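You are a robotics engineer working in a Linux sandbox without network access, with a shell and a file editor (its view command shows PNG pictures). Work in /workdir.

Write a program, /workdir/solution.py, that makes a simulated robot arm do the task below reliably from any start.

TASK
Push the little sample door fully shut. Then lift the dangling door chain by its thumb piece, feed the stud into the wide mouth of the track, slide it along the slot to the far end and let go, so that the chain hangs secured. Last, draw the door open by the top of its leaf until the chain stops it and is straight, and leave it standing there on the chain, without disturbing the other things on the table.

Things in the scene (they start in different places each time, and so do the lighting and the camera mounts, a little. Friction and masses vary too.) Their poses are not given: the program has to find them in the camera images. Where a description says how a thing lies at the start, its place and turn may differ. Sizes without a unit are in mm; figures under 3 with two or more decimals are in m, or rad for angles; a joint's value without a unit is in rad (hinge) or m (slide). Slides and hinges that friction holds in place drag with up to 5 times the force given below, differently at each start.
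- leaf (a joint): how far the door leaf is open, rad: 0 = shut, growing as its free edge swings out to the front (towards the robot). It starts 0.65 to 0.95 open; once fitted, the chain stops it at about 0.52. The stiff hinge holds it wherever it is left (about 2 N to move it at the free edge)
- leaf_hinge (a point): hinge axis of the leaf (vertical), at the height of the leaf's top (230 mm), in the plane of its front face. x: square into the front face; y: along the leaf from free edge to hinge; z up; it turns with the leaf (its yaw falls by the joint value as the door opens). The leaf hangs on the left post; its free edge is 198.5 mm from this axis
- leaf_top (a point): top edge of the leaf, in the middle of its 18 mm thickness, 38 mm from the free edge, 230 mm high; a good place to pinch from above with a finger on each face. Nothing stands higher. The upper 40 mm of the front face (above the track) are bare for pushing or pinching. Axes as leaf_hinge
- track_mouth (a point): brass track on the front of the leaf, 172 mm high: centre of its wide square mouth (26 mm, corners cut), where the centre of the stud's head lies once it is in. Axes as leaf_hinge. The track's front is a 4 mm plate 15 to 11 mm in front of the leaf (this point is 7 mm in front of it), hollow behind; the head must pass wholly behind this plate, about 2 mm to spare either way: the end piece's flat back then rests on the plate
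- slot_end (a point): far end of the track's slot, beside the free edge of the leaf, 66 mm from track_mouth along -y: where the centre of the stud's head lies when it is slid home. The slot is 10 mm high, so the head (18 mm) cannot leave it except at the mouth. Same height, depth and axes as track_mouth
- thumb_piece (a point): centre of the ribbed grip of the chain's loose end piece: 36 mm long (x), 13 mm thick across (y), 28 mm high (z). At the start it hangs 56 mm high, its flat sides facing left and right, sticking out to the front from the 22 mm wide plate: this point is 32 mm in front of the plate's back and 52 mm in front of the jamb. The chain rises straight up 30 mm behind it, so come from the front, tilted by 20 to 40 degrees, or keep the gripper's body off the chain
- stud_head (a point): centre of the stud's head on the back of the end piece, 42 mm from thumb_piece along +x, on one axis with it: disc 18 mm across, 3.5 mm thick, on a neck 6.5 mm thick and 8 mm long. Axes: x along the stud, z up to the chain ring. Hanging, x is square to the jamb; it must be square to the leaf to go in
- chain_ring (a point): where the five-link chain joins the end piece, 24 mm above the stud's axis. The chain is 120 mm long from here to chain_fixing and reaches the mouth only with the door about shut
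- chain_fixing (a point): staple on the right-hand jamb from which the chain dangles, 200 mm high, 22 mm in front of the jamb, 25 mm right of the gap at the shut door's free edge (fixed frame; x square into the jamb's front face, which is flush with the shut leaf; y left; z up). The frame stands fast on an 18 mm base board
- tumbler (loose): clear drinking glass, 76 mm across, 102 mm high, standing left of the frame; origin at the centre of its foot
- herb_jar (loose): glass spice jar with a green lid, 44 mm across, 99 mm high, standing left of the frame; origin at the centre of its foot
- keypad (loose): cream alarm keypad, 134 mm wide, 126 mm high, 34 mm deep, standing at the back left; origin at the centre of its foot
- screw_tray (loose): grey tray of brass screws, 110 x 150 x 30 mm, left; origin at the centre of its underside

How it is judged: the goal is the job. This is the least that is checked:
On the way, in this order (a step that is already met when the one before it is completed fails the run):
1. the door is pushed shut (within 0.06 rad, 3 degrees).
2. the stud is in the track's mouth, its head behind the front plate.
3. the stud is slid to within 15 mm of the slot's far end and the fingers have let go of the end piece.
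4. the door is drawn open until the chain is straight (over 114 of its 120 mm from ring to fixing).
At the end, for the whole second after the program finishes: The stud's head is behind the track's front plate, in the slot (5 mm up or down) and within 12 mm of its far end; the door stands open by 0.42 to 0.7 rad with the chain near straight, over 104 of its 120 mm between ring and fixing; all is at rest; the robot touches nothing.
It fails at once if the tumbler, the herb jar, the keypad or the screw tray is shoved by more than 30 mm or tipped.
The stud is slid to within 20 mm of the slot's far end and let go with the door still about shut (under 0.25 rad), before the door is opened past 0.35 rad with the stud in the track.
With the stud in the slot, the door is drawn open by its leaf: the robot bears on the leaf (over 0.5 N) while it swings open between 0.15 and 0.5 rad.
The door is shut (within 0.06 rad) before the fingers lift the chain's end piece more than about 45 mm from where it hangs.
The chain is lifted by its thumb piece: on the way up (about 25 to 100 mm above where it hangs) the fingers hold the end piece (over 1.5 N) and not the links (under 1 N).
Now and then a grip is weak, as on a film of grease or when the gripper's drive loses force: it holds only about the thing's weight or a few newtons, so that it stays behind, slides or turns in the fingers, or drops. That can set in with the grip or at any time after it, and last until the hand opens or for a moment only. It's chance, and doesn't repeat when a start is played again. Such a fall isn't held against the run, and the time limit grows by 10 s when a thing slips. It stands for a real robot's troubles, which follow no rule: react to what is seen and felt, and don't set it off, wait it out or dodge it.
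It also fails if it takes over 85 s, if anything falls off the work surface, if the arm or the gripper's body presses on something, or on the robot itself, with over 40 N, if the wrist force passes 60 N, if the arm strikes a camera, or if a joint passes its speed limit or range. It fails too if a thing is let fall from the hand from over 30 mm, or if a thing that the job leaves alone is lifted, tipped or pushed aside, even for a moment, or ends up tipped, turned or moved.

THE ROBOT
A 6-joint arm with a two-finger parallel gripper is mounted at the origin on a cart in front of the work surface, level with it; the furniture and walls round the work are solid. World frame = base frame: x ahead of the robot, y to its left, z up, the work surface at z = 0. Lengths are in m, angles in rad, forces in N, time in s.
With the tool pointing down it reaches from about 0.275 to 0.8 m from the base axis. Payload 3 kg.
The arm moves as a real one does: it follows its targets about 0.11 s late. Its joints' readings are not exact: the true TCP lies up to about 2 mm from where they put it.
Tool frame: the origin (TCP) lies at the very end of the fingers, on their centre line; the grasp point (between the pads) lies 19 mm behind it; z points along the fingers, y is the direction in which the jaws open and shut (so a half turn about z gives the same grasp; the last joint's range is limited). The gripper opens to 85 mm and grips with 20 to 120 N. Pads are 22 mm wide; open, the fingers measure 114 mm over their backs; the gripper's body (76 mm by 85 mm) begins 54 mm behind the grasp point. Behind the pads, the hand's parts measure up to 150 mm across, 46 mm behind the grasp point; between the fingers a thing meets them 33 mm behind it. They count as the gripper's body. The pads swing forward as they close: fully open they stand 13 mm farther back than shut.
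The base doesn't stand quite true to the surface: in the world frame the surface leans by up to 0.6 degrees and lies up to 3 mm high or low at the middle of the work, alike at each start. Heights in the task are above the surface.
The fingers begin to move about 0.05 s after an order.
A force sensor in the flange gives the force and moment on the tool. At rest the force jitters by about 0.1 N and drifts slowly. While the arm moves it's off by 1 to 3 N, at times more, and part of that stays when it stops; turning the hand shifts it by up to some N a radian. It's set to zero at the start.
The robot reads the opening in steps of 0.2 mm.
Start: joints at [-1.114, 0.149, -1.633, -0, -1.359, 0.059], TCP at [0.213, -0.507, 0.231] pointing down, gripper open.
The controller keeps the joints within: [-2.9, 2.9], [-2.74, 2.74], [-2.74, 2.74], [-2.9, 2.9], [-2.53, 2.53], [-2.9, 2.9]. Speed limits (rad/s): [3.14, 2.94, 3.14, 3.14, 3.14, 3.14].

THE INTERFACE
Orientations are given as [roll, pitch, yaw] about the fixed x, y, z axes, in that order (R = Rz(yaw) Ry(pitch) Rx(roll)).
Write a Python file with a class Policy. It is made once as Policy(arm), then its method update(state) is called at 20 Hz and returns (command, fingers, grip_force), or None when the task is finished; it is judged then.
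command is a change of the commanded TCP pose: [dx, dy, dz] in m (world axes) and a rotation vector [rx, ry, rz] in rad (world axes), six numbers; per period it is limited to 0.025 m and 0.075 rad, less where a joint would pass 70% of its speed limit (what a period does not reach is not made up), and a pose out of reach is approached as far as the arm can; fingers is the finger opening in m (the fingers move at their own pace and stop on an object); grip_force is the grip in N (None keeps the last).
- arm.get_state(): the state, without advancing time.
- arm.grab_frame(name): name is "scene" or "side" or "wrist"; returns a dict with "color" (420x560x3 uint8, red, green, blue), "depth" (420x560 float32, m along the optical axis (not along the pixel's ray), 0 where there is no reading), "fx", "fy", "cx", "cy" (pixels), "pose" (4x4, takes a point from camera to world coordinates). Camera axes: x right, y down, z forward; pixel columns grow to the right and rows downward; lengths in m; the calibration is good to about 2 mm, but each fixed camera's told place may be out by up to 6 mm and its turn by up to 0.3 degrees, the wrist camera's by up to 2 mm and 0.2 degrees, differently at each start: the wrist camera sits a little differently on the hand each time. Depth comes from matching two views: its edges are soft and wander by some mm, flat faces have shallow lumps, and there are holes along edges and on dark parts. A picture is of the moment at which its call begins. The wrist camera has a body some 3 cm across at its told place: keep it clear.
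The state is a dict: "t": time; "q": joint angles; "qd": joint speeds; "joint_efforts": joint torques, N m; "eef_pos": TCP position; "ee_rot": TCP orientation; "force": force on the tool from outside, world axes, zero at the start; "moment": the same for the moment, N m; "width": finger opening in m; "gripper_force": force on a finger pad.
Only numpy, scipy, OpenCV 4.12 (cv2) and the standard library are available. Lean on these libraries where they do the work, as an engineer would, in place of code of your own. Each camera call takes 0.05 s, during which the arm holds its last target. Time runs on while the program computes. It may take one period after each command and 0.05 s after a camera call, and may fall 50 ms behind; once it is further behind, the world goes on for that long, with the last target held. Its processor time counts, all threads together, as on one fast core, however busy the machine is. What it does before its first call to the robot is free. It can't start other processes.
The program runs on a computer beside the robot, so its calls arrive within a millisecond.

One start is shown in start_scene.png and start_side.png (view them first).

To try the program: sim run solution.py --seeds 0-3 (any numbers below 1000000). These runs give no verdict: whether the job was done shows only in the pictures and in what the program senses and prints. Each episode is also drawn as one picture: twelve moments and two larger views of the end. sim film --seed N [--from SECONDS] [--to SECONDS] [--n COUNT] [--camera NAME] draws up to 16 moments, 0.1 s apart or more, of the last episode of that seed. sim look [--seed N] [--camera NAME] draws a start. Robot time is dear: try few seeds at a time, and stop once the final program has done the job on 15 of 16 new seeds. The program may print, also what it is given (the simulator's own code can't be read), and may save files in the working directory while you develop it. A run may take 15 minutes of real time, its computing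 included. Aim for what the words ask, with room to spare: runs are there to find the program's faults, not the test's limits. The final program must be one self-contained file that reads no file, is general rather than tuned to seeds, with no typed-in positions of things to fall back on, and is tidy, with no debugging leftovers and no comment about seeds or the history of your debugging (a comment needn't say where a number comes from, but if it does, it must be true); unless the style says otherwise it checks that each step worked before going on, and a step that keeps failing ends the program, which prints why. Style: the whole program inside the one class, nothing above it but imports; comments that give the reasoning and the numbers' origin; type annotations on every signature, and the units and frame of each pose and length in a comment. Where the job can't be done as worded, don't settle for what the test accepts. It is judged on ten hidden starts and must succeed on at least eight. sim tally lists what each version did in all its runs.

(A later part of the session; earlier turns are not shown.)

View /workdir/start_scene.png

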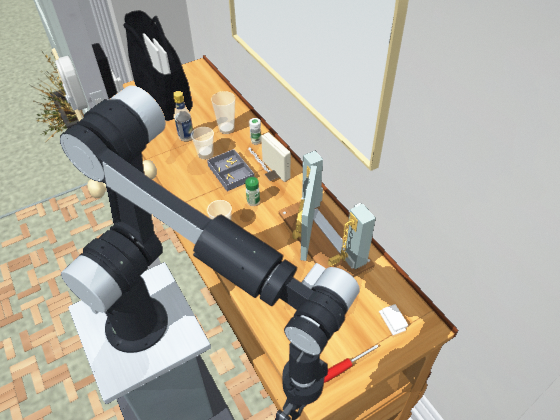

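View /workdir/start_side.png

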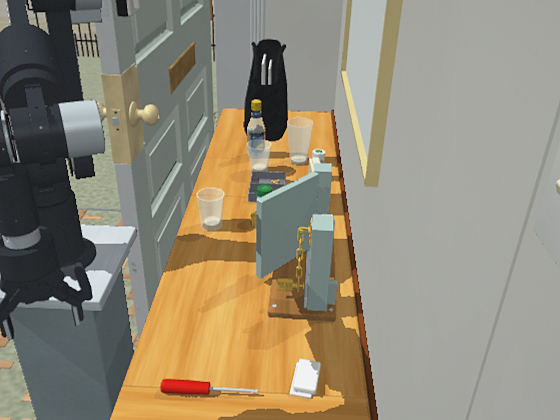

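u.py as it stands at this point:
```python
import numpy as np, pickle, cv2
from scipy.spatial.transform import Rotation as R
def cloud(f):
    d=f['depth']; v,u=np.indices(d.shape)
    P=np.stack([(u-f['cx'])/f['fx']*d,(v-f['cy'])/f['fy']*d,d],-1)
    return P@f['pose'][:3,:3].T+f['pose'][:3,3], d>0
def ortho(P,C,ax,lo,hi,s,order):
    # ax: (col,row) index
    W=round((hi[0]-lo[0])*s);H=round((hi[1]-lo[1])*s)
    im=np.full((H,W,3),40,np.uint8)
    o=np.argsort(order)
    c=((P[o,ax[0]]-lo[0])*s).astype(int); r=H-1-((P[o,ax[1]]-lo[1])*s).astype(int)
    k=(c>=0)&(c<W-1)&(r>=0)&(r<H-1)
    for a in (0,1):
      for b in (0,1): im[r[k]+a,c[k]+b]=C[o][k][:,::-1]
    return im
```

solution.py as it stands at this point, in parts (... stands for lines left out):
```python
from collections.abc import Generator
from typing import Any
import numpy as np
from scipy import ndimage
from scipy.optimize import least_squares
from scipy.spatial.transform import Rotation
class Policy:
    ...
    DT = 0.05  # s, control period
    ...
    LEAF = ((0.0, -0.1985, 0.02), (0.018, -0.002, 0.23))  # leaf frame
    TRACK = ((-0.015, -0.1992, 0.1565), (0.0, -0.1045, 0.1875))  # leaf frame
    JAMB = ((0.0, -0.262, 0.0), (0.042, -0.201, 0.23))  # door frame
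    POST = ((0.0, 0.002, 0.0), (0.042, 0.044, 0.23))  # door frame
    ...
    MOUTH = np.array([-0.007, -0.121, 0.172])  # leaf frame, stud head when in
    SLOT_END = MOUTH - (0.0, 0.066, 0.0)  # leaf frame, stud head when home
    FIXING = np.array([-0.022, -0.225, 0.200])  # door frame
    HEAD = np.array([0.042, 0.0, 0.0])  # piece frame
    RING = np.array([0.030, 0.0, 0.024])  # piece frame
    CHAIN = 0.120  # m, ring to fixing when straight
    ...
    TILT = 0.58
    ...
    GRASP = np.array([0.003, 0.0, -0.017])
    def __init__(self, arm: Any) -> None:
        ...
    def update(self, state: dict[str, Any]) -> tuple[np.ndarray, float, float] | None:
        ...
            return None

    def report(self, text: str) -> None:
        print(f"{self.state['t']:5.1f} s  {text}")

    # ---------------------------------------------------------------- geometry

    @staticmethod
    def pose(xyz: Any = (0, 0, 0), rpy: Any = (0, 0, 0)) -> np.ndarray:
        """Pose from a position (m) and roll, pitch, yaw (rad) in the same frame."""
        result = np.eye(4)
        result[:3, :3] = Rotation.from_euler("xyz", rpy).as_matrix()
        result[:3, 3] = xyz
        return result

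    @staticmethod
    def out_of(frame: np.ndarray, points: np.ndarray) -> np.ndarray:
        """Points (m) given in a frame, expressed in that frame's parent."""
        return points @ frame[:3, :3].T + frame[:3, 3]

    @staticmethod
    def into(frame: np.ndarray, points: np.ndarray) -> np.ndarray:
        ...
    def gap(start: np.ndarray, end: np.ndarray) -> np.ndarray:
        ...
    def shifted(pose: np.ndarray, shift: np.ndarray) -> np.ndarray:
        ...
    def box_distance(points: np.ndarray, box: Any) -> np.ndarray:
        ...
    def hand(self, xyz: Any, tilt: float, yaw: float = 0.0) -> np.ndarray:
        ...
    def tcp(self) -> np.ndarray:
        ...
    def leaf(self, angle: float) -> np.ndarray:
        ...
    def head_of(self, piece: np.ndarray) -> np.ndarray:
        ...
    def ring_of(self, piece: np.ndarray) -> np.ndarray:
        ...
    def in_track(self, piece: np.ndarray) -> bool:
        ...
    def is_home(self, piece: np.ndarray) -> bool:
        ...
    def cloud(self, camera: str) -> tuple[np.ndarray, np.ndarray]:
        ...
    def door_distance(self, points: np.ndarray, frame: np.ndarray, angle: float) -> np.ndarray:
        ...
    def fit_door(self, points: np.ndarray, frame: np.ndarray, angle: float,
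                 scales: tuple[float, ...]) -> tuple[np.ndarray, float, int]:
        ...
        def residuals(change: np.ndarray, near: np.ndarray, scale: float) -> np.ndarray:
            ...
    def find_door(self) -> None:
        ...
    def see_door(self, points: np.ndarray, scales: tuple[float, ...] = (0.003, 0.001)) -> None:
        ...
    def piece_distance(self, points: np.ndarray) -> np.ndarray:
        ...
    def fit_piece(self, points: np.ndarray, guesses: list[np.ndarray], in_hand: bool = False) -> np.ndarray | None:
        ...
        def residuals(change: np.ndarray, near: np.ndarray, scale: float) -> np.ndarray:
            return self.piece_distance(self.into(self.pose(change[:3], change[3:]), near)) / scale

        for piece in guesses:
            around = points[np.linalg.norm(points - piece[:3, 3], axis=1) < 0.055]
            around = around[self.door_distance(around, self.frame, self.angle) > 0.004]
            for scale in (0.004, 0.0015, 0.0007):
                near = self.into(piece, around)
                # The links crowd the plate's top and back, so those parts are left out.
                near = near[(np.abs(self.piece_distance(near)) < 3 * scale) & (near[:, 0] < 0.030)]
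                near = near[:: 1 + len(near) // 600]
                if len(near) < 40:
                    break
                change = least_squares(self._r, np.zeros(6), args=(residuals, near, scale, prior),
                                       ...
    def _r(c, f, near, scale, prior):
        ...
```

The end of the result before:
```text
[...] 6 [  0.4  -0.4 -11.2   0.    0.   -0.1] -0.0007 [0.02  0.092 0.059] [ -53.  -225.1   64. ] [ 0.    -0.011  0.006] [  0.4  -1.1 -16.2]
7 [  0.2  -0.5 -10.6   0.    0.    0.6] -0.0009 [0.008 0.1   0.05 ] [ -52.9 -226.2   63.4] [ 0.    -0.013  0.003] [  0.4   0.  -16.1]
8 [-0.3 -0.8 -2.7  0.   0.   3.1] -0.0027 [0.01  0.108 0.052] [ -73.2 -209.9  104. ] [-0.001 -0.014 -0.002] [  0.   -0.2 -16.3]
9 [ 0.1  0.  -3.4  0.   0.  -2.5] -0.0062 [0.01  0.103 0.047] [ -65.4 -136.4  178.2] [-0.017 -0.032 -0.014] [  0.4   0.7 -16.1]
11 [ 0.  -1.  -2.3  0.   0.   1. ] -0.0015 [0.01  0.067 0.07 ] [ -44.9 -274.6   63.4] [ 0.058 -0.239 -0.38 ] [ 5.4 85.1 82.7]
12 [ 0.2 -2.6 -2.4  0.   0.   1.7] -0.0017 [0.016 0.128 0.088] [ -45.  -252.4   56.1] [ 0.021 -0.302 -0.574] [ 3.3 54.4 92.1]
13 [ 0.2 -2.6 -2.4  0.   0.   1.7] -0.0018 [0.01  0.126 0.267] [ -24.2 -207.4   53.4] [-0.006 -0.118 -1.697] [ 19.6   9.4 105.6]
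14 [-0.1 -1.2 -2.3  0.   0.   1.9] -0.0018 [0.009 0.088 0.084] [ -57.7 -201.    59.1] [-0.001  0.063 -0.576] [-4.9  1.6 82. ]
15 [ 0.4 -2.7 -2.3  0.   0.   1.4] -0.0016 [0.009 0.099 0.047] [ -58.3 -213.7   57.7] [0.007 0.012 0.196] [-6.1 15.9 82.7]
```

```bash
cd /workdir; python3 - <<'E'
s=open('solution.py').read()
s=s[:s.index("    @staticmethod\n    def _r(")]
s=s.replace("""            return self.piece_distance(self.into(self.pose(change[:3], change[3:]), near)) / scale
""","""            miss = self.piece_distance(self.into(self.pose(change[:3], change[3:]), near)) / scale
            # A Cauchy loss on the points only; scipy's would soften the prior too.
            return np.r_[np.sign(miss) * np.sqrt(np.log1p(miss**2)), prior * change]
""").replace("least_squares(self._r, np.zeros(6), args=(residuals, near, scale, prior),","least_squares(residuals, np.zeros(6), args=(near, scale),")
s+='''    def see_hanging(self, points: np.ndarray) -> np.ndarray | None:
        """The dangling end piece's world pose from brass world points, however it is twisted."""
        ring = self.FIXING - (0, 0, self.CHAIN)
        spoke = self.into(self.frame, points) - ring
        # Its grip's top lies 10 mm under the ring, 12 to 48 mm out: that shows the twist.
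        radius = np.hypot(spoke[:, 0], spoke[:, 1])
        top = spoke[(np.abs(spoke[:, 2] + 0.010) < 0.008) & (radius > 0.02) & (radius < 0.05) & (spoke[:, 0] < 0.012)]
        twists = [np.arctan2(*-np.median(top, axis=0)[1::-1])] if len(top) else []
        return self.fit_piece(points, [self.frame @ self.pose(ring, (0, 0, twist)) @ self.pose(-self.RING)
                                       for twist in twists + [0.0]])

    def see_on_track(self, points: np.ndarray) -> np.ndarray | None:
        """The end piece's world pose from brass world points, if it sticks out from the track."""
        leaf = self.leaf(self.angle)
        x, y, z = (self.into(leaf, points) - self.MOUTH).T
        # Only the grip reaches more than 35 mm in front of the stud at the track's height.
        grip = (x < -0.035) & (x > -0.07) & (y < 0.02) & (y > -0.10) & (np.abs(z) < 0.04)
        if grip.sum() < 30:
            return None
        head = self.MOUTH + (0, np.median(y[grip]), 0)
        return self.fit_piece(points, [leaf @ self.pose(head, (0, pitch, 0)) @ self.pose(-self.HEAD)
                                       for pitch in (0.0, -0.3, 0.3)])

    def see_held(self, with_door: bool = False) -> bool:
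        """Updates the end piece's pose in the hand; False if it is not seen there."""
        tcp = self.tcp()
        points, brass = self.cloud("wrist")
        if with_door:
            self.see_door(points)
        # Between flat pads it can only slide in their plane or turn about their normal.
        piece = self.fit_piece(points[brass], [tcp @ self.held @ self.pose(rpy=(0, pitch, 0))
                                               for pitch in (0.0, 0.5, -0.5)], in_hand=True)
        if piece is not None:
            self.held = np.linalg.inv(tcp) @ piece
        return piece is not None

    def well_held(self, with_door: bool = False) -> bool:
        """Looks whether the end piece still sits in the fingers about as it was taken."""
        if not self.see_held(with_door) or not self.pinching():
            return False
        slip = self.gap(self.pose(self.GRASP) @ np.linalg.inv(self.hand((0, 0, 0), self.TILT)), self.held)
        # The hand can make up for this much and still keep its tips and camera clear.
        return bool(np.linalg.norm(slip[:3]) < 0.007 and abs(slip[4]) < 0.12)

    def pinching(self) -> bool:
        """Whether the fingers stand on the 13 mm grip (their pads give 1 to 2 mm)."""
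        return bool(0.009 < self.state["width"] < 0.0155)

    # ------------------------------------------------------------------ motion

    def send(self, target: np.ndarray) -> Stage:
        """Commands a TCP pose (world frame) for one period."""
        command = self.gap(self.target, target)
        self.target = target
        yield command, self.fingers, self.grip

    def wait(self, seconds: float) -> Stage:
        for _ in range(round(seconds / self.DT)):
            yield from self.send(self.target)

    def follow(self, path: list[np.ndarray], speed: float, limit: float = 30.0) -> Trial:
        """Eases the TCP through world poses at up to speed (m/s). Stops short, returning
        False, if the force on the tool changes by more than limit (N)."""
        path = [self.target, *path]
        legs = [self.gap(start, end) for start, end in zip(path, path[1:])]
        # Turning at 1.1 rad/s at most keeps the joints under the controller's 70% cut-off.
        times = np.cumsum([0] + [max(np.linalg.norm(leg[:3]) / speed, np.linalg.norm(leg[3:]) / 1.1, 1e-4)
                                 for leg in legs])
        tare = self.state["force"]
        # The easing curve peaks at 1.5 times its mean speed.
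        for share in np.linspace(0, 1, 1 + max(6, int(np.ceil(1.5 * times[-1] / self.DT))))[1:]:
            place = np.interp(share**2 * (3 - 2 * share) * times[-1], times, np.arange(len(path)))
            index = min(int(place), len(legs) - 1)
            part = (place - index) * legs[index]
            target = self.shifted(path[index], part[:3])
            target[:3, :3] = Rotation.from_rotvec(part[3:]).as_matrix() @ target[:3, :3]
            yield from self.send(target)
            if np.linalg.norm(self.state["force"] - tare) > limit:
                yield from self.send(self.tcp())  # takes the load off
                return False
        return True

    def travel(self, *path: np.ndarray, speed: float = 0.3) -> Stage:
        """Moves through free space by way of world poses and comes to rest."""
        if not (yield from self.follow(list(path), speed)):
            raise RuntimeError("the hand met something in its way")
        yield from self.wait(0.3)  # the arm follows 0.11 s late

    def trim(self, goal: np.ndarray) -> Stage:
        """Takes out the millimetre or so by which joint friction misses a world pose."""
        for _ in range(8):
            yield from self.send(self.shifted(self.target, 0.25 * (goal - self.tcp())[:3, 3]))
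        yield from self.wait(0.15)

    def creep(self, shift: np.ndarray, speed: float, limit: float, tare: np.ndarray) -> Trial:
        """Moves the TCP straight by shift (m, world axes) at speed (m/s), giving way to
        side forces. Returns whether it was stopped by limit (N) over the tare (N, world)."""
        start, length = self.state["eef_pos"], np.linalg.norm(shift)
        ahead = shift / length
        across = np.eye(3) - np.outer(ahead, ahead)
        while (self.state["eef_pos"] - start) @ ahead < length:
            force = self.state["force"] - tare
            if force @ ahead < -limit:
                return True
            # The arm's stiffness measures about 3 N/mm; with its lag, both gains settle
            # without ringing. The first 2 N may be the sensor's own error.
            side = across @ force
            side *= max(0.0, 1 - 2.0 / (np.linalg.norm(side) + 1e-9))
            correction = 0.15 * across @ (start - self.state["eef_pos"]) + 5e-5 * side
            yield from self.send(self.shifted(self.target, ahead * speed * self.DT + correction))
        return False

    def unload(self, shift: Any = (0, 0, 0)) -> Stage:
        """Stops pressing: aims at where the TCP is, plus a shift (m, world axes)."""
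        yield from self.send(self.shifted(self.target, (self.tcp() - self.target)[:3, 3] + shift))
        yield from self.wait(0.25)

    # --------------------------------------------------------- shutting the door

    def view_front(self) -> np.ndarray:
        """TCP pose (world frame) from which the camera sees the track and all the chain."""
        return self.frame @ self.hand((-0.10, -0.185, 0.165), self.TILT)

    def pusher(self, angle: float, height: float = 0.207) -> np.ndarray:
        """TCP pose (world frame) at a height (m) that puts the shut fingers against the
        bare top of the leaf's front, 160 mm from the hinge, at this opening (rad)."""
        # Turning half as far as the leaf is enough to keep the hand off it.
        return self.leaf(angle) @ self.hand((-0.010, -0.16, height), 0.4, angle / 2)

    def shut_door(self) -> Stage:
        for _ in range(3):
            self.fingers = 0.0
            angle = self.angle + 0.12  # 20 mm off the leaf
            yield from self.travel(self.pusher(angle, 0.26), self.pusher(angle), speed=0.2)
            tare, drag = self.state["force"], [0.0]
            # Aiming 0.15 rad past shut allows for the arm's give; the stop comes first.
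            while angle > -0.15:
                angle -= (0.5 if angle > 0.06 else 0.08) * self.DT  # rad/s, slow at the stop
                yield from self.send(self.pusher(angle))
                push = (tare - self.state["force"]) @ self.leaf(angle)[:3, 0]
                if angle > 0.0:
                    drag.append(push)
                # The hinge drags with up to 12 N here; the stop adds to that.
                if push > (25.0 if angle > 0.0 else np.median(drag[-15:]) + 6.0):
                    break
            self.fingers = 0.04
            yield from self.travel(self.pusher(max(angle, 0.0) + 0.25), self.view_front(), speed=0.2)
            self.angle = max(angle, 0.0)
            self.see_door(self.cloud("wrist")[0], (0.006, 0.003, 0.001))
            if self.angle < 0.02:
                self.report(f"door shut ({self.angle:.3f} rad)")
                return
        raise RuntimeError(f"the door will not shut: it stays {self.angle:.2f} rad open")

    # ---------------------------------------------------------- fitting the chain

    def holding(self, point: np.ndarray, place: np.ndarray, frame: np.ndarray) -> np.ndarray:
        """TCP pose (world frame) that holds the end piece square to a frame (world pose),
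        with its point (m, piece frame) at a place (m, in that frame)."""
        return frame @ self.pose(place - point) @ np.linalg.inv(self.held)

    def swing(self, start: np.ndarray) -> list[np.ndarray]:
        """The ring's way (m, door frame) from where it hangs to level with the mouth."""
        # Slack links flop over the plate and catch on the stud, so the ring stays on a
        # sphere about the fixing, 4 mm inside the chain's reach. It first comes 38 mm
        # forward, so that the stud passes 15 mm in front of the door knob.
        radius, forward = self.CHAIN - 0.004, 0.038
        way = [start]
        for out, turn in [(share * forward, 0.0) for share in (0.2, 0.6)] + \\
                         [(forward, turn) for turn in np.linspace(0.1, 1.3, 9)]:
            circle = np.sqrt(radius**2 - out**2)
            way.append(self.FIXING + (-out, circle * np.sin(turn), -circle * np.cos(turn)))
        return way

    def find_piece(self) -> Search:
        """The end piece's world pose, on the track or dangling, once it keeps still."""
        last = None
        for _ in range(40):
            points, brass = self.cloud("wrist")
            piece = self.see_on_track(points[brass])
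            if piece is None:
                piece = self.see_hanging(points[brass])
            if piece is not None and last is not None:
                moved = self.gap(last, piece)
                if np.linalg.norm(moved[:3]) < 0.002 and abs(moved[5]) < 0.06:
                    return piece
            last = piece
            yield from self.wait(0.1)
        return None

    def take(self, piece: np.ndarray) -> Trial:
        """Pinches the thumb piece of an end piece at this world pose."""
        _, pitch, yaw = Rotation.from_matrix(self.into(self.frame, self.out_of(piece, np.eye(3)) - piece[:3, 3] + self.frame[:3, 3]).T).as_euler("xyz")
        upright = self.frame @ self.pose(self.into(self.frame, piece[:3, 3]), (0, 0, yaw))
        grasp = upright @ self.hand((0, 0, 0), self.TILT) @ self.pose(-self.GRASP)
        self.fingers = 0.04
        yield from self.travel(grasp @ self.pose((0, 0, -0.05)), speed=0.2)
        if not (yield from self.follow([grasp], 0.1, limit=8.0)):
            return False
        yield from self.trim(grasp)
        self.fingers = 0.0
        yield from self.wait(0.7)
        self.held = np.linalg.inv(grasp) @ piece
        return self.well_held()

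    def let_go(self) -> Stage:
        """Opens the fingers and backs away along them to where the chain can be seen."""
        self.fingers = 0.035
        yield from self.wait(0.5)
        yield from self.travel(self.target @ self.pose((0, 0, -0.045)), self.view_front(), speed=0.15)

    def lift(self) -> Trial:
        """Carries the dangling end piece up towards the mouth, looking at it on the way."""
        way = self.swing(self.ring_of(self.tcp() @ self.held))
        for part in (way[1:4], way[4:8], way[8:]):
            if not (yield from self.follow([self.holding(self.RING, ring, self.frame) for ring in part], 0.12, 10.0)):
                return False
            yield from self.wait(0.15)
            if not self.well_held():
                return False
        return True

    def lower(self) -> Stage:
        """Takes the end piece back down, so that it is not let fall."""
        yield from self.unload()
        if not self.pinching():
            return
        self.see_held()
        here = self.ring_of(self.tcp() @ self.held)
        way = self.swing(self.FIXING - (0, 0, self.CHAIN - 0.002))
        nearest = int(np.argmin([np.linalg.norm(ring - here) for ring in way]))
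        yield from self.follow([self.shifted(self.target, self.frame[:3, :3] @ (ring - here))
                                for ring in way[nearest::-1]], 0.12, 10.0)
        yield from self.wait(0.2)

    def insert(self) -> Trial:
        """Feeds the held stud into the mouth until the end piece rests on the track."""
        standoff = np.array([0.016, 0.0, 0.0])  # m, leaf frame: the head 6 mm off the plate
        for _ in range(3):
            goal = self.holding(self.HEAD, self.MOUTH - standoff, self.leaf(self.angle))
            if not (yield from self.follow([goal], 0.08, 10.0)):
                return False
            yield from self.wait(0.3)
            # Stud and track are measured in one picture, so the camera's own error cancels.
            if not self.well_held(with_door=True):
                return False
            leaf = self.leaf(self.angle)
            goal = self.holding(self.HEAD, self.MOUTH - standoff, leaf)
            yield from self.follow([goal], 0.05)
            yield from self.trim(goal)
            self.tare = self.state["force"]
            # The end piece meets the plate 2 mm past the head's place; 1 mm more to be sure.
            yield from self.creep(leaf[:3, 0] * (standoff[0] + 0.003), 0.015, 3.5, self.tare)
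            yield from self.unload(-0.0005 * leaf[:3, 0])
            if not self.well_held():
                return False
            miss = self.head_of(self.tcp() @ self.held) - self.MOUTH
            print('insert', (miss*1000).round(1), (self.state['force']-self.tare).round(1), self.state['q'].round(2))
            if miss[0] > -0.0015 and abs(miss[2]) < 0.002:
                return True
        return False

    def slide(self) -> Trial:
        """Slides the held stud along the slot until it meets the far end."""
        along = -self.leaf(self.angle)[:3, 1]
        to_go = self.head_of(self.tcp() @ self.held)[1] - self.SLOT_END[1]
        stopped = yield from self.creep(along * (to_go + 0.004), 0.025, 7.0, self.tare)
        yield from self.unload(-0.001 * along)
        seen = self.see_held()
        print('slide', stopped, seen, ((self.head_of(self.tcp() @ self.held) - self.SLOT_END)*1000).round(1), (self.state['force']-self.tare).round(1))
        return seen and self.is_home(self.tcp() @ self.held)

    def fit_chain(self) -> Stage:
        """Fits the chain, carrying on from wherever the end piece is found after a slip."""
        for attempt in range(6):
            piece = yield from self.find_piece()
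            if piece is None:
                raise RuntimeError("the chain's end piece is not to be seen at rest")
            print('piece', (self.head_of(piece)*1000).round(1), Rotation.from_matrix(self.frame[:3,:3].T@piece[:3,:3]).as_euler('xyz').round(2))
            if self.is_home(piece):
                self.report("chain fitted")
                return
            if attempt == 5:
                break
            self.tare = self.state["force"]
            if not (yield from self.take(piece)):
                self.report("no good hold on the thumb piece")
            elif not self.in_track(piece) and not (yield from self.lift()):
                self.report("the end piece slipped or snagged on the way up")
            elif not self.in_track(piece) and not (yield from self.insert()):
                self.report("the stud did not go into the mouth")
            elif not (yield from self.slide()):
                self.report("the stud did not reach the slot's end")
            if not self.in_track(self.tcp() @ self.held):
                yield from self.lower()
            yield from self.let_go()
        raise RuntimeError("the chain could not be fitted in five tries")

    # ----------------------------------------------------------- opening the door

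    def pincher(self, angle: float, height: float = 0.213) -> np.ndarray:
        """TCP pose (world frame) at a height (m) astride the leaf's top at this opening (rad)."""
        # 48 mm from the free edge the pads clear the ring. The camera is over that edge.
        return self.leaf(angle) @ self.hand((0.009, -0.15, height), 0.0, -np.pi / 2)

    def open_door(self) -> Stage:
        self.fingers, self.grip = 0.045, 30.0
        yield from self.travel(self.frame @ self.hand((-0.08, -0.17, 0.27), self.TILT), self.pincher(self.angle, 0.27))
        for _ in range(3):
            if not (yield from self.follow([self.pincher(self.angle)], 0.1, 10.0)):
                raise RuntimeError("the fingers do not go over the leaf's top")
            yield from self.wait(0.2)
            tare, drag, angle = self.state["force"], [], self.angle
            self.fingers = 0.0
            yield from self.wait(0.7)
            while angle < 0.68:
                angle += (0.25 if angle < 0.42 else 0.06) * self.DT
                yield from self.send(self.pincher(angle))
                pull = (self.state["force"] - tare) @ self.leaf(angle)[:3, 0]
                print(f'{angle:.3f}:{pull:.1f}', end=' ')
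                if angle < 0.46:
                    drag.append(pull)
                if pull > (24.0 if angle < 0.46 else np.median(drag[-15:]) + 7.0):
                    break
            yield from self.unload()
            x, y, _ = self.into(self.frame, self.state["eef_pos"])
            self.angle = np.arctan2(-x, -y) + 0.06
            self.fingers = 0.045
            yield from self.wait(0.5)
            yield from self.travel(self.pincher(self.angle, 0.28), speed=0.15)
            points, brass = self.cloud("wrist")
            print('felt', self.angle)
            self.see_door(points)
            piece = self.see_on_track(points[brass])
            if piece is None:
                raise RuntimeError("the end piece is not to be seen on the track")
            span = np.linalg.norm(self.ring_of(piece) - self.FIXING)
            print('piece', (self.head_of(piece)*1000).round(1), Rotation.from_matrix(self.leaf(self.angle)[:3,:3].T@piece[:3,:3]).as_euler('xyz').round(2))
            self.report(f"door open {self.angle:.2f} rad, chain {1000 * span:.0f} mm from ring to fixing")
            return

    def job(self) -> Stage:
        self.target = self.tcp()
        self.find_door()
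        # The fingers stay 70 mm above the door, and nothing near it stands higher.
        yield from self.travel(self.shifted(self.target, np.array([0, 0, 0.30 - self.target[2, 3]])),
                               self.frame @ self.hand((-0.13, -0.11, 0.30), 0.4), speed=0.35)
        self.see_door(self.cloud("wrist")[0], (0.005, 0.002, 0.001))
        self.report(f"door found, {self.angle:.2f} rad open")
        yield from self.shut_door()
        yield from self.fit_chain()
        yield from self.open_door()
'''
open('solution.py','w').write(s)
E
cat > go.sh <<'E'
(cat solution.py; echo "TAG='$1'"; cat wrap.py; [ -n "$3" ] && cat $3) > dev.py; sim run dev.py --seeds $2
E
sh go.sh c 2
```

```text
seed 2: ran (35.88 s, 0.82 s of it while the program computed)
  peaks (forces smoothed over 0.04 s; joint_speed as a share of its limit): {'wrist_N': 38.59, 'joint_speed': 0.52}
  printed:
      2.8 s  door found, 0.73 rad open
      8.0 s  door shut (-0.003 rad)
    piece [ -11.4 -224.3   56.5] [-0.   -0.04  0.01]
    insert [ 0.7  0.8 -1.2] [-11.5   0.7   0.2] [-0.29 -0.21 -2.23  0.21 -0.59 -0.36]
    slide True True [-1.8 -0.5 -1.3] [-1.7 11.4  1.7]
    piece [  -8.4 -186.1  172.4] [-0.01 -0.2  -0.01]
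     22.9 s  chain fitted
    -0.001:-2.2 0.012:3.1 0.024:1.7 0.037:0.2 0.049:0.4 0.062:0.1 0.074:0.6 0.087:0.7 0.099:0.6 0.112:0.3 0.124:1.0 0.137:-0.2 0.149:0.6 0.162:0.2 0.174:1.1 0.187:0.9 0.199:0.0 0.212:0.5 0.224:-0.1 0.237:-0.6 0.249:-0.9 0.262:-0.1 0.274:-0.6 0.287:-0.5 0.299:-0.8 0.312:-0.9 0.324:-2.3 0.337:-2.5 0.349:-2.2 0.362:-2.3 0.374:-3.0 0.387:-2.8 0.399:-3.6 0.412:-4.0 0.424:-3.2 0.427:-4.2 0.430:-5.0 0.433:-4.7 0.436:-4.6 0.439:-4.7 0.442:-4.0 0.445:-4.0 0.448:-4.1 0.451:-3.8 0.454:-4.0 0.457:-4.3 0.460:-4.0 0.463:-4.0 0.466:-4.0 0.469:-4.2 0.472:-3.8 0.475:-4.0 0.478:-4.3 0.481:-4.4 0.484:-4.1 0.487:-4.4 0.490:-3.9 0.493:-4.3 0.496:-3.9 0.499:-4.0 0.502:-3.5 0.505:-3.4 0.508:-3.8 0.511:-3.6 0.514:-3.9 0.517:-4.1 0.520:-3.6 0.523:-3.9 0.526:-3.4 0.529:-3.8 0.532:-3.4 0.535:-3.2 0.538:-3.5 0.541:-2.8 0.544:-2.6 0.547:-3.9 0.550:-3.3 0.553:-3.5 0.556:-3.8 0.559:-3.8 0.562:-4.0 0.565:-3.5 0.568:-3.5 0.571:-2.8 0.574:-2.3 0.577:-2.0 0.580:-2.0 0.583:-0.9 0.586:-0.2 0.589:0.0 0.592:0.7 0.595:1.9 0.598:3.1 felt 0.5604021598693214
    piece [  -9.2 -181.7  163.3] [-0.01  0.01  0.41]
     34.3 s  door open 0.57 rad, chain 124 mm from ring to fixing
    saved c_79887
seed 2 drawn, picture: /workdir/pics/film_7_2.png
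1 run
```

View /workdir/pics/film_7_2.png

```bash
cd /workdir; cat > show.py <<'E'
from u import *
import sys
from solution import Policy as B
log,fr=pickle.load(open(f'd/{sys.argv[1]}.pkl','rb'))
t0,t1=(float(x) for x in sys.argv[2:4]) if len(sys.argv)>3 else (0,200)
ims=[]
for e in fr[2:]:
    if t0<=e['st']['t']<=t1:
        im=e['f']['color'][...,::-1].copy();cv2.putText(im,'%.1f'%e['st']['t'],(5,400),0,.8,(255,255,255),2);ims.append(im)
if len(ims)>16: ims=[ims[int(i)] for i in np.linspace(0,len(ims)-1,16)]
ims+=[ims[0]*0]*(-len(ims)%4)
cv2.imwrite('o.png',np.vstack([np.hstack(ims[i:i+4]) for i in range(0,len(ims),4)]))
E
cat > tr.py <<'E'
from u import *
import sys
from solution import Policy as B
log,fr=pickle.load(open(f'd/{sys.argv[1]}.pkl','rb'))
F=fr[4]['frame'];t0,t1,k=float(sys.argv[2]),float(sys.argv[3]),int(sys.argv[4])
np.set_printoptions(suppress=True)
for st,T in log[::k]:
    if t0<=st['t']<=t1: print('%.2f'%st['t'],(B.into(F,st['eef_pos'])*1000).round(1),((T[:3,3]-st['eef_pos'])@F[:3,:3]*1000).round(1),(st['force']@F[:3,:3]).round(1),(st['moment']@F[:3,:3]).round(2),round(st['width']*1000,1),round(st['gripper_force']))
E
python3 show.py c_79887; python3 tr.py c_79887 15.5 20.6 2;python3 tr.py c_79887 26 33.5 4
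```

View /workdir/o.png

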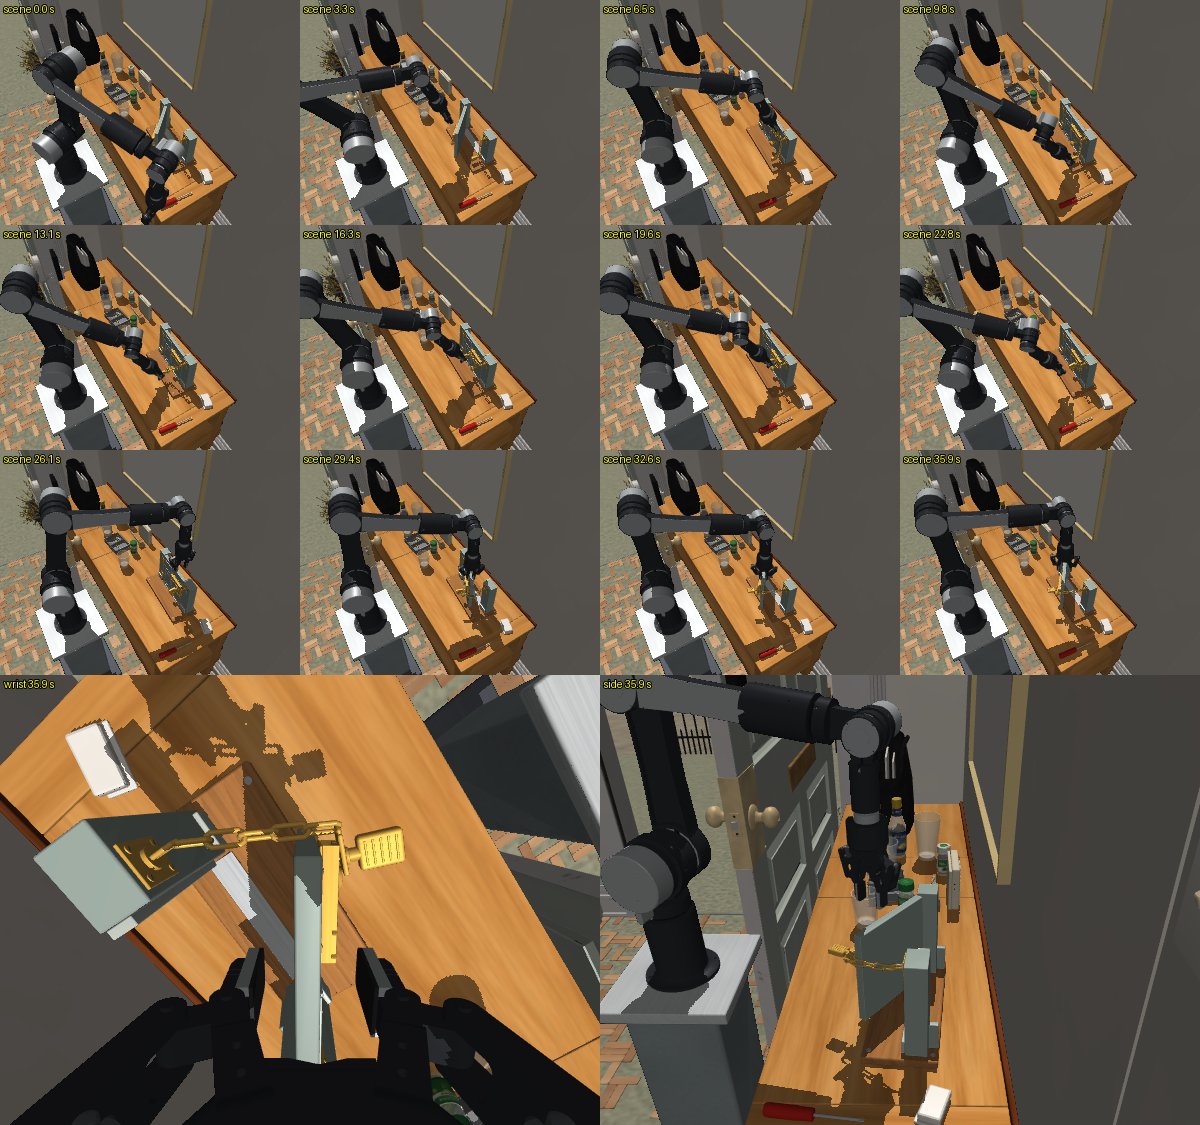

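```text
15.62 [ -57.4 -119.3  156.1] [ 0.4  0.2 -0.7] [-1.3  0.8 -0.3] [-0.05  0.45 -0.06] 11.2 62
15.72 [ -57.4 -119.3  156. ] [ 1.2  0.2 -1.2] [-1.3  0.4 -0.5] [-0.04  0.46 -0.05] 11.2 62
15.82 [ -56.8 -119.4  155.7] [ 1.1  0.4 -1.1] [-1.5  1.5 -0.6] [-0.05  0.44 -0.07] 11.2 62
15.92 [ -56.4 -119.5  155. ] [ 0.9  0.7 -0.8] [-1.5  1.7  0.1] [-0.07  0.44 -0.06] 11.2 62
16.02 [ -56.2 -119.3  154.4] [ 1.1  0.7 -0.2] [-0.9  0.2  0.9] [-0.07  0.46 -0.05] 11.2 62
16.12 [ -56.1 -118.6  154.1] [ 1.1 -0.1  0.3] [-1.2  0.8  0.4] [-0.07  0.45 -0.05] 11.2 62
16.22 [ -55.8 -118.4  154.3] [ 0.9 -0.6  0.3] [-0.6  0.3  0.3] [-0.06  0.46 -0.06] 11.2 62
16.32 [ -55.5 -118.5  154.6] [ 0.6 -0.5 -0. ] [-0.4  0.6 -0.3] [-0.05  0.45 -0.05] 11.2 62
16.42 [ -55.3 -118.6  154.8] [ 1.1 -0.5 -0.2] [-0.3  0.8 -0.5] [-0.04  0.45 -0.05] 11.2 62
16.52 [ -54.7 -118.8  154.9] [ 2.1 -0.2 -0.4] [-0.3  0.5 -0.4] [-0.05  0.45 -0.04] 11.2 62
16.62 [ -53.4 -119.1  155.2] [ 2.3  0.3 -0.7] [-1.5  1.2 -0.7] [-0.06  0.44 -0.07] 11.2 62
16.72 [ -51.8 -119.6  155.2] [ 2.2  1.  -0.8] [-0.5  0.3 -0.8] [-0.05  0.45 -0.04] 11.2 62
16.82 [ -50.4 -119.3  154.9] [ 2.2  1.  -0.6] [-1.3 -0.2 -0.6] [-0.05  0.44 -0.06] 11.2 62
16.92 [ -48.8 -118.5  154.8] [ 2.2  0.3 -0.5] [-0.7 -0.2  0.3] [-0.06  0.45 -0.05] 11.2 62
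17.02 [ -47.3 -118.3  154.8] [ 2.1  0.  -0.5] [-0.3  0.7 -1.2] [-0.04  0.45 -0.05] 11.2 62
17.12 [ -45.8 -118.4  154.9] [ 2.1  0.1 -0.5] [-0.8  1.2 -0.6] [-0.05  0.44 -0.07] 11.2 62
17.22 [ -44.3 -118.4  154.9] [ 2.1  0.1 -0.6] [-1.2  0.9 -0.7] [-0.04  0.44 -0.07] 11.2 62
17.32 [ -42.8 -118.5  154.9] [ 2.1  0.2 -0.6] [-1.2  1.  -0.4] [-0.06  0.47 -0.07] 11.2 62
17.42 [ -41.3 -118.5  154.8] [ 2.2  0.2 -0.5] [-1.3  0.8 -0.9] [-0.04  0.47 -0.06] 11.2 62
17.52 [ -40.8 -118.6  153.8] [-0.5  0.1  0.7] [-12.8   0.1   0.7] [-0.1   1.88 -0.16] 11.2 63
17.62 [ -40.9 -118.6  153.7] [-0.4  0.1  0.9] [-12.2   0.3  -0.1] [-0.1   1.88 -0.17] 11.2 63
17.72 [ -40.9 -118.6  153.7] [-0.4  0.1  0.9] [-12.1   0.3  -0.1] [-0.11  1.88 -0.17] 11.2 63
17.94 [ -40.9 -118.6  153.7] [-1.4 -2.4  0.9] [-12.2   0.4  -0. ] [-0.11  1.88 -0.16] 11.2 63
18.04 [ -40.9 -118.6  153.7] [-2.4 -4.9  1. ] [-12.7  -2.2   0. ] [-0.35  1.95 -0.39] 11.2 63
18.14 [ -41.1 -119.9  153.7] [-2.7 -6.1  0.9] [-5.4  1.7 -0.4] [0.04 1.14 0.02] 11.2 62
18.24 [ -41.4 -122.   153.7] [-2.3 -6.6  0.9] [-0.1  2.1  0.6] [-0.04  0.47 -0.03] 11.2 62
18.34 [ -42.4 -125.   153.7] [-0.9 -6.1  0.9] [-0.2  1.3 -0.9] [-0.04  0.48 -0.04] 11.2 62
18.44 [ -42.4 -128.6  155.1] [-0.3 -5.  -0.8] [-1.1  1.   0.2] [-0.04  0.47 -0.04] 11.2 62
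18.54 [ -41.8 -132.   157. ] [-0.6 -4.  -3.6] [-0.5  1.6 -3.2] [0.04 0.77 0.03] 11.2 62
18.64 [ -41.8 -134.9  156.4] [-0.3 -3.6 -3.8] [-0.6  1.1 -0.3] [-0.04  0.46 -0.03] 11.2 62
18.74 [ -41.8 -137.6  154.8] [-0.  -3.4 -2.7] [-0.6  2.1 -0.4] [-0.04  0.47 -0.05] 11.2 62
18.84 [ -41.7 -140.1  153.3] [ 0.2 -3.4 -1.3] [-0.4  1.6  0.1] [-0.03  0.43 -0.02] 11.2 62
18.94 [ -41.1 -142.8  153.3] [-0.3 -3.2 -1. ] [-1.   1.9  0.7] [-0.01  0.37 -0.01] 11.2 62
19.04 [ -40.9 -145.2  153.2] [-0.4 -3.3 -0.8] [-1.2  1.3  1.8] [0.05 0.2  0.04] 11.2 62
19.14 [ -40.9 -147.6  153.2] [-0.3 -3.4 -0.7] [-1.   1.7  1.2] [0.04 0.24 0.03] 11.2 62
19.24 [ -41.  -150.1  153.3] [-0.2 -3.4 -0.6] [-0.8  1.6  1.9] [0.04 0.24 0.04] 11.2 62
19.34 [ -41.  -152.6  153.3] [-0.1 -3.5 -0.5] [-0.5  1.3  1.4] [0.04 0.26 0.03] 11.2 62
19.44 [ -41.  -155.   153.3] [-0.  -3.5 -0.4] [-0.1  1.7  0.6] [0.04 0.26 0.03] 11.2 62
19.54 [ -41.  -157.5  153.4] [ 0.  -3.5 -0.4] [-1.5  2.   0.5] [0.03 0.32 0.  ] 11.2 62
19.64 [ -40.9 -160.   153.4] [ 0.1 -3.5 -0.3] [-1.6  1.5  0.5] [0.01 0.35 0.01] 11.2 62
19.74 [ -40.9 -162.5  153.4] [ 0.1 -3.6 -0.3] [-1.1  1.4  0.3] [0.02 0.42 0.03] 11.2 62
19.84 [ -40.9 -164.9  153.5] [ 0.2 -3.6 -0.2] [-2.   1.2  0.6] [0.02 0.49 0.01] 11.2 62
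19.94 [ -40.9 -167.4  153.5] [ 0.3 -3.6 -0.2] [-1.9  2.7 -0.1] [0.04 0.57 0.03] 11.2 62
20.04 [ -40.9 -169.9  153.5] [ 0.2 -3.6 -0.1] [-3.7  1.8 -0.3] [0.07 0.69 0.04] 11.2 62
20.14 [ -40.9 -172.4  153.5] [ 0.1 -3.6 -0.1] [-3.7  1.8  0.1] [0.06 0.76 0.04] 11.2 62
20.24 [ -40.9 -174.9  153.6] [ 0.1 -3.6 -0.2] [-3.2  1.9 -1. ] [0.04 0.79 0.02] 11.2 62
20.34 [ -40.8 -177.4  153.8] [ 0.  -3.6 -0.3] [-3.3  1.3 -0.7] [0.05 0.81 0.03] 11.2 62
20.44 [ -40.8 -180.   153.8] [-0.  -3.6 -0.4] [-3.3  1.7 -0.1] [0.03 0.82 0.03] 11.2 62
20.54 [ -40.8 -182.5  153.9] [-0.  -3.6 -0.5] [-3.2  1.3 -1.2] [0.05 0.83 0.03] 11.2 62
26.19 [   9.3 -150.1  269.8] [ 0.   0.3 -5.1] [ 0.1 -1.3  0.5] [0.01 0.01 0.02] 45.0 0
26.39 [  10.8 -150.4  266.4] [ -1.5   0.6 -16.7] [-0.9 -1.   0.8] [ 0.   -0.02  0.02] 45.0 0
26.59 [   9.8 -150.1  246.9] [ -0.5   0.3 -15.8] [-0.8 -1.1  0.5] [0.01 0.01 0.02] 45.0 0
26.79 [   9.4 -150.   227.6] [ -0.1   0.3 -11.5] [-0.1 -0.9  1.2] [0.01 0.01 0.01] 45.0 0
26.99 [   9.3 -150.   214.7] [ 0.   0.2 -2.8] [-1.  -0.3 -0.8] [-0.   -0.01  0.01] 45.0 0
27.19 [   9.4 -150.   212.5] [-0.1  0.3 -0.6] [-0.2 -1.2 -0.3] [0.01 0.01 0.03] 45.0 0
27.39 [   9.5 -150.1  212.5] [-0.2  0.3 -0.6] [-0.8 -1.1 -0.3] [ 0.01 -0.01  0.03] 24.2 0
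27.59 [   9.7 -150.1  212.6] [-0.4  0.3 -0.7] [-2.4 -1.2 11.2] [ 0.1   0.52 -0.19] 17.3 35
27.79 [   9.7 -150.1  212.6] [-0.4  0.3 -0.7] [-2.1 -1.1 11.3] [ 0.09  0.53 -0.19] 17.3 35
27.99 [   9.7 -150.1  212.6] [-6.   0.1 -0.7] [ 2.9 -1.3 23.4] [-0.09 -0.32  0.18] 17.3 36
28.19 [   4.6 -150.3  212.6] [-8.4  0.3 -0.7] [-0.1 -0.1 31.9] [0.15 0.16 0.64] 17.3 38
28.39 [  -3.  -150.3  212.6] [-8.3  0.6 -0.7] [ 0.2 -0.4 31.4] [0.09 0.14 0.68] 17.3 38
28.59 [ -10.6 -149.9  212.6] [-8.2  1.  -0.7] [ 0.1 -0.5 30.5] [0.04 0.17 0.71] 17.3 38
28.79 [ -18.1 -149.1  212.6] [-8.2  1.3 -0.7] [ 0.4 -0.8 32.3] [-0.    0.22  0.74] 17.3 38
28.99 [ -25.5 -148.   212.7] [-8.1  1.7 -0.8] [-0.4 -1.2 31.9] [-0.08  0.23  0.77] 17.3 38
29.19 [ -32.9 -146.5  212.7] [-8.   2.  -0.8] [ 0.2  3.1 31.9] [0.91 0.06 0.84] 17.3 38
29.39 [ -40.1 -144.7  212.7] [-7.9  2.4 -0.8] [ 1.4  9.2 32. ] [ 1.89 -0.18  0.94] 17.3 39
29.59 [ -47.2 -142.6  212.7] [-7.9  2.9 -0.8] [ 3.1 16.2 31.5] [ 2.94 -0.49  1.03] 17.3 40
29.79 [ -52.7 -140.7  212.7] [-4.1  1.7 -0.8] [ 5.4 21.8 29.2] [ 4.06 -1.01  1.05] 17.3 41
29.99 [ -54.5 -140.   212.7] [-4.   1.7 -0.8] [ 4.4 17.6 31.2] [ 3.54 -0.9   1.06] 17.3 42
30.19 [ -56.2 -139.4  212.7] [-3.9  1.7 -0.8] [ 4.8 18.4 30.5] [ 3.48 -0.98  1.04] 17.3 42
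30.39 [ -58.  -138.6  212.7] [-3.8  1.7 -0.8] [ 5.3 18.5 30.8] [ 3.44 -1.04  1.02] 17.3 42
30.59 [ -59.4 -138.   212.7] [-4.   1.8 -0.8] [ 4.8 17.5 30.9] [ 3.37 -0.93  1.11] 17.3 42
30.79 [ -61.1 -137.3  212.7] [-3.9  1.9 -0.8] [ 5.2 17.6 30. ] [ 3.29 -1.02  1.09] 17.3 42
30.99 [ -62.8 -136.5  212.7] [-3.9  1.9 -0.8] [ 5.6 16.2 30.1] [ 3.25 -1.07  1.09] 17.3 42
31.19 [ -64.2 -135.8  212.7] [-4.1  2.  -0.8] [ 5.  16.  30.2] [ 3.11 -1.04  1.17] 17.3 43
31.39 [ -65.8 -135.1  212.8] [-4.1  2.1 -0.8] [ 5.7 16.2 30. ] [ 3.02 -1.02  1.15] 17.3 43
31.59 [ -67.3 -134.3  212.8] [-4.2  2.2 -0.8] [ 6.2 14.6 28.9] [ 2.82 -1.16  1.2 ] 17.3 44
31.79 [ -68.8 -133.5  212.8] [-4.2  2.3 -0.8] [ 5.6 14.8 29.8] [ 2.79 -1.07  1.2 ] 17.3 44
31.99 [ -70.5 -132.7  212.8] [-4.2  2.3 -0.9] [ 5.6 14.3 29.1] [ 2.72 -1.16  1.21] 17.3 44
32.19 [ -72.  -131.8  212.8] [-4.1  2.3 -0.9] [ 7.3 13.8 28.6] [ 2.59 -1.38  1.23] 17.3 44
32.39 [ -73.1 -131.2  212.8] [-4.6  2.6 -0.9] [ 7.9 10.7 27.5] [ 2.12 -1.56  1.35] 17.3 46
32.59 [ -73.9 -130.7  212.8] [ 0.1 -0.1 -0. ] [ 9.4  7.1 24.6] [ 1.58 -1.95  1.5 ] 17.3 48
32.79 [ -73.6 -130.9  212.8] [-0.2  0.1 -0. ] [-3.   5.6 26.8] [1.22 0.41 1.57] 17.3 50
32.99 [ -73.8 -131.   211.8] [-0.   0.1  1. ] [-1.1 -1.4  0.9] [ 0.02 -0.03  0.03] 30.7 0
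33.19 [ -74.8 -131.3  211.1] [0.9 0.5 1.7] [-1.2 -1.6 -0.1] [0.01 0.   0.03] 45.0 0
33.39 [ -75.2 -132.1  211.5] [1.4 1.3 5. ] [-0.9 -1.2 -0.4] [ 0.01 -0.01  0.02] 45.0 0
```

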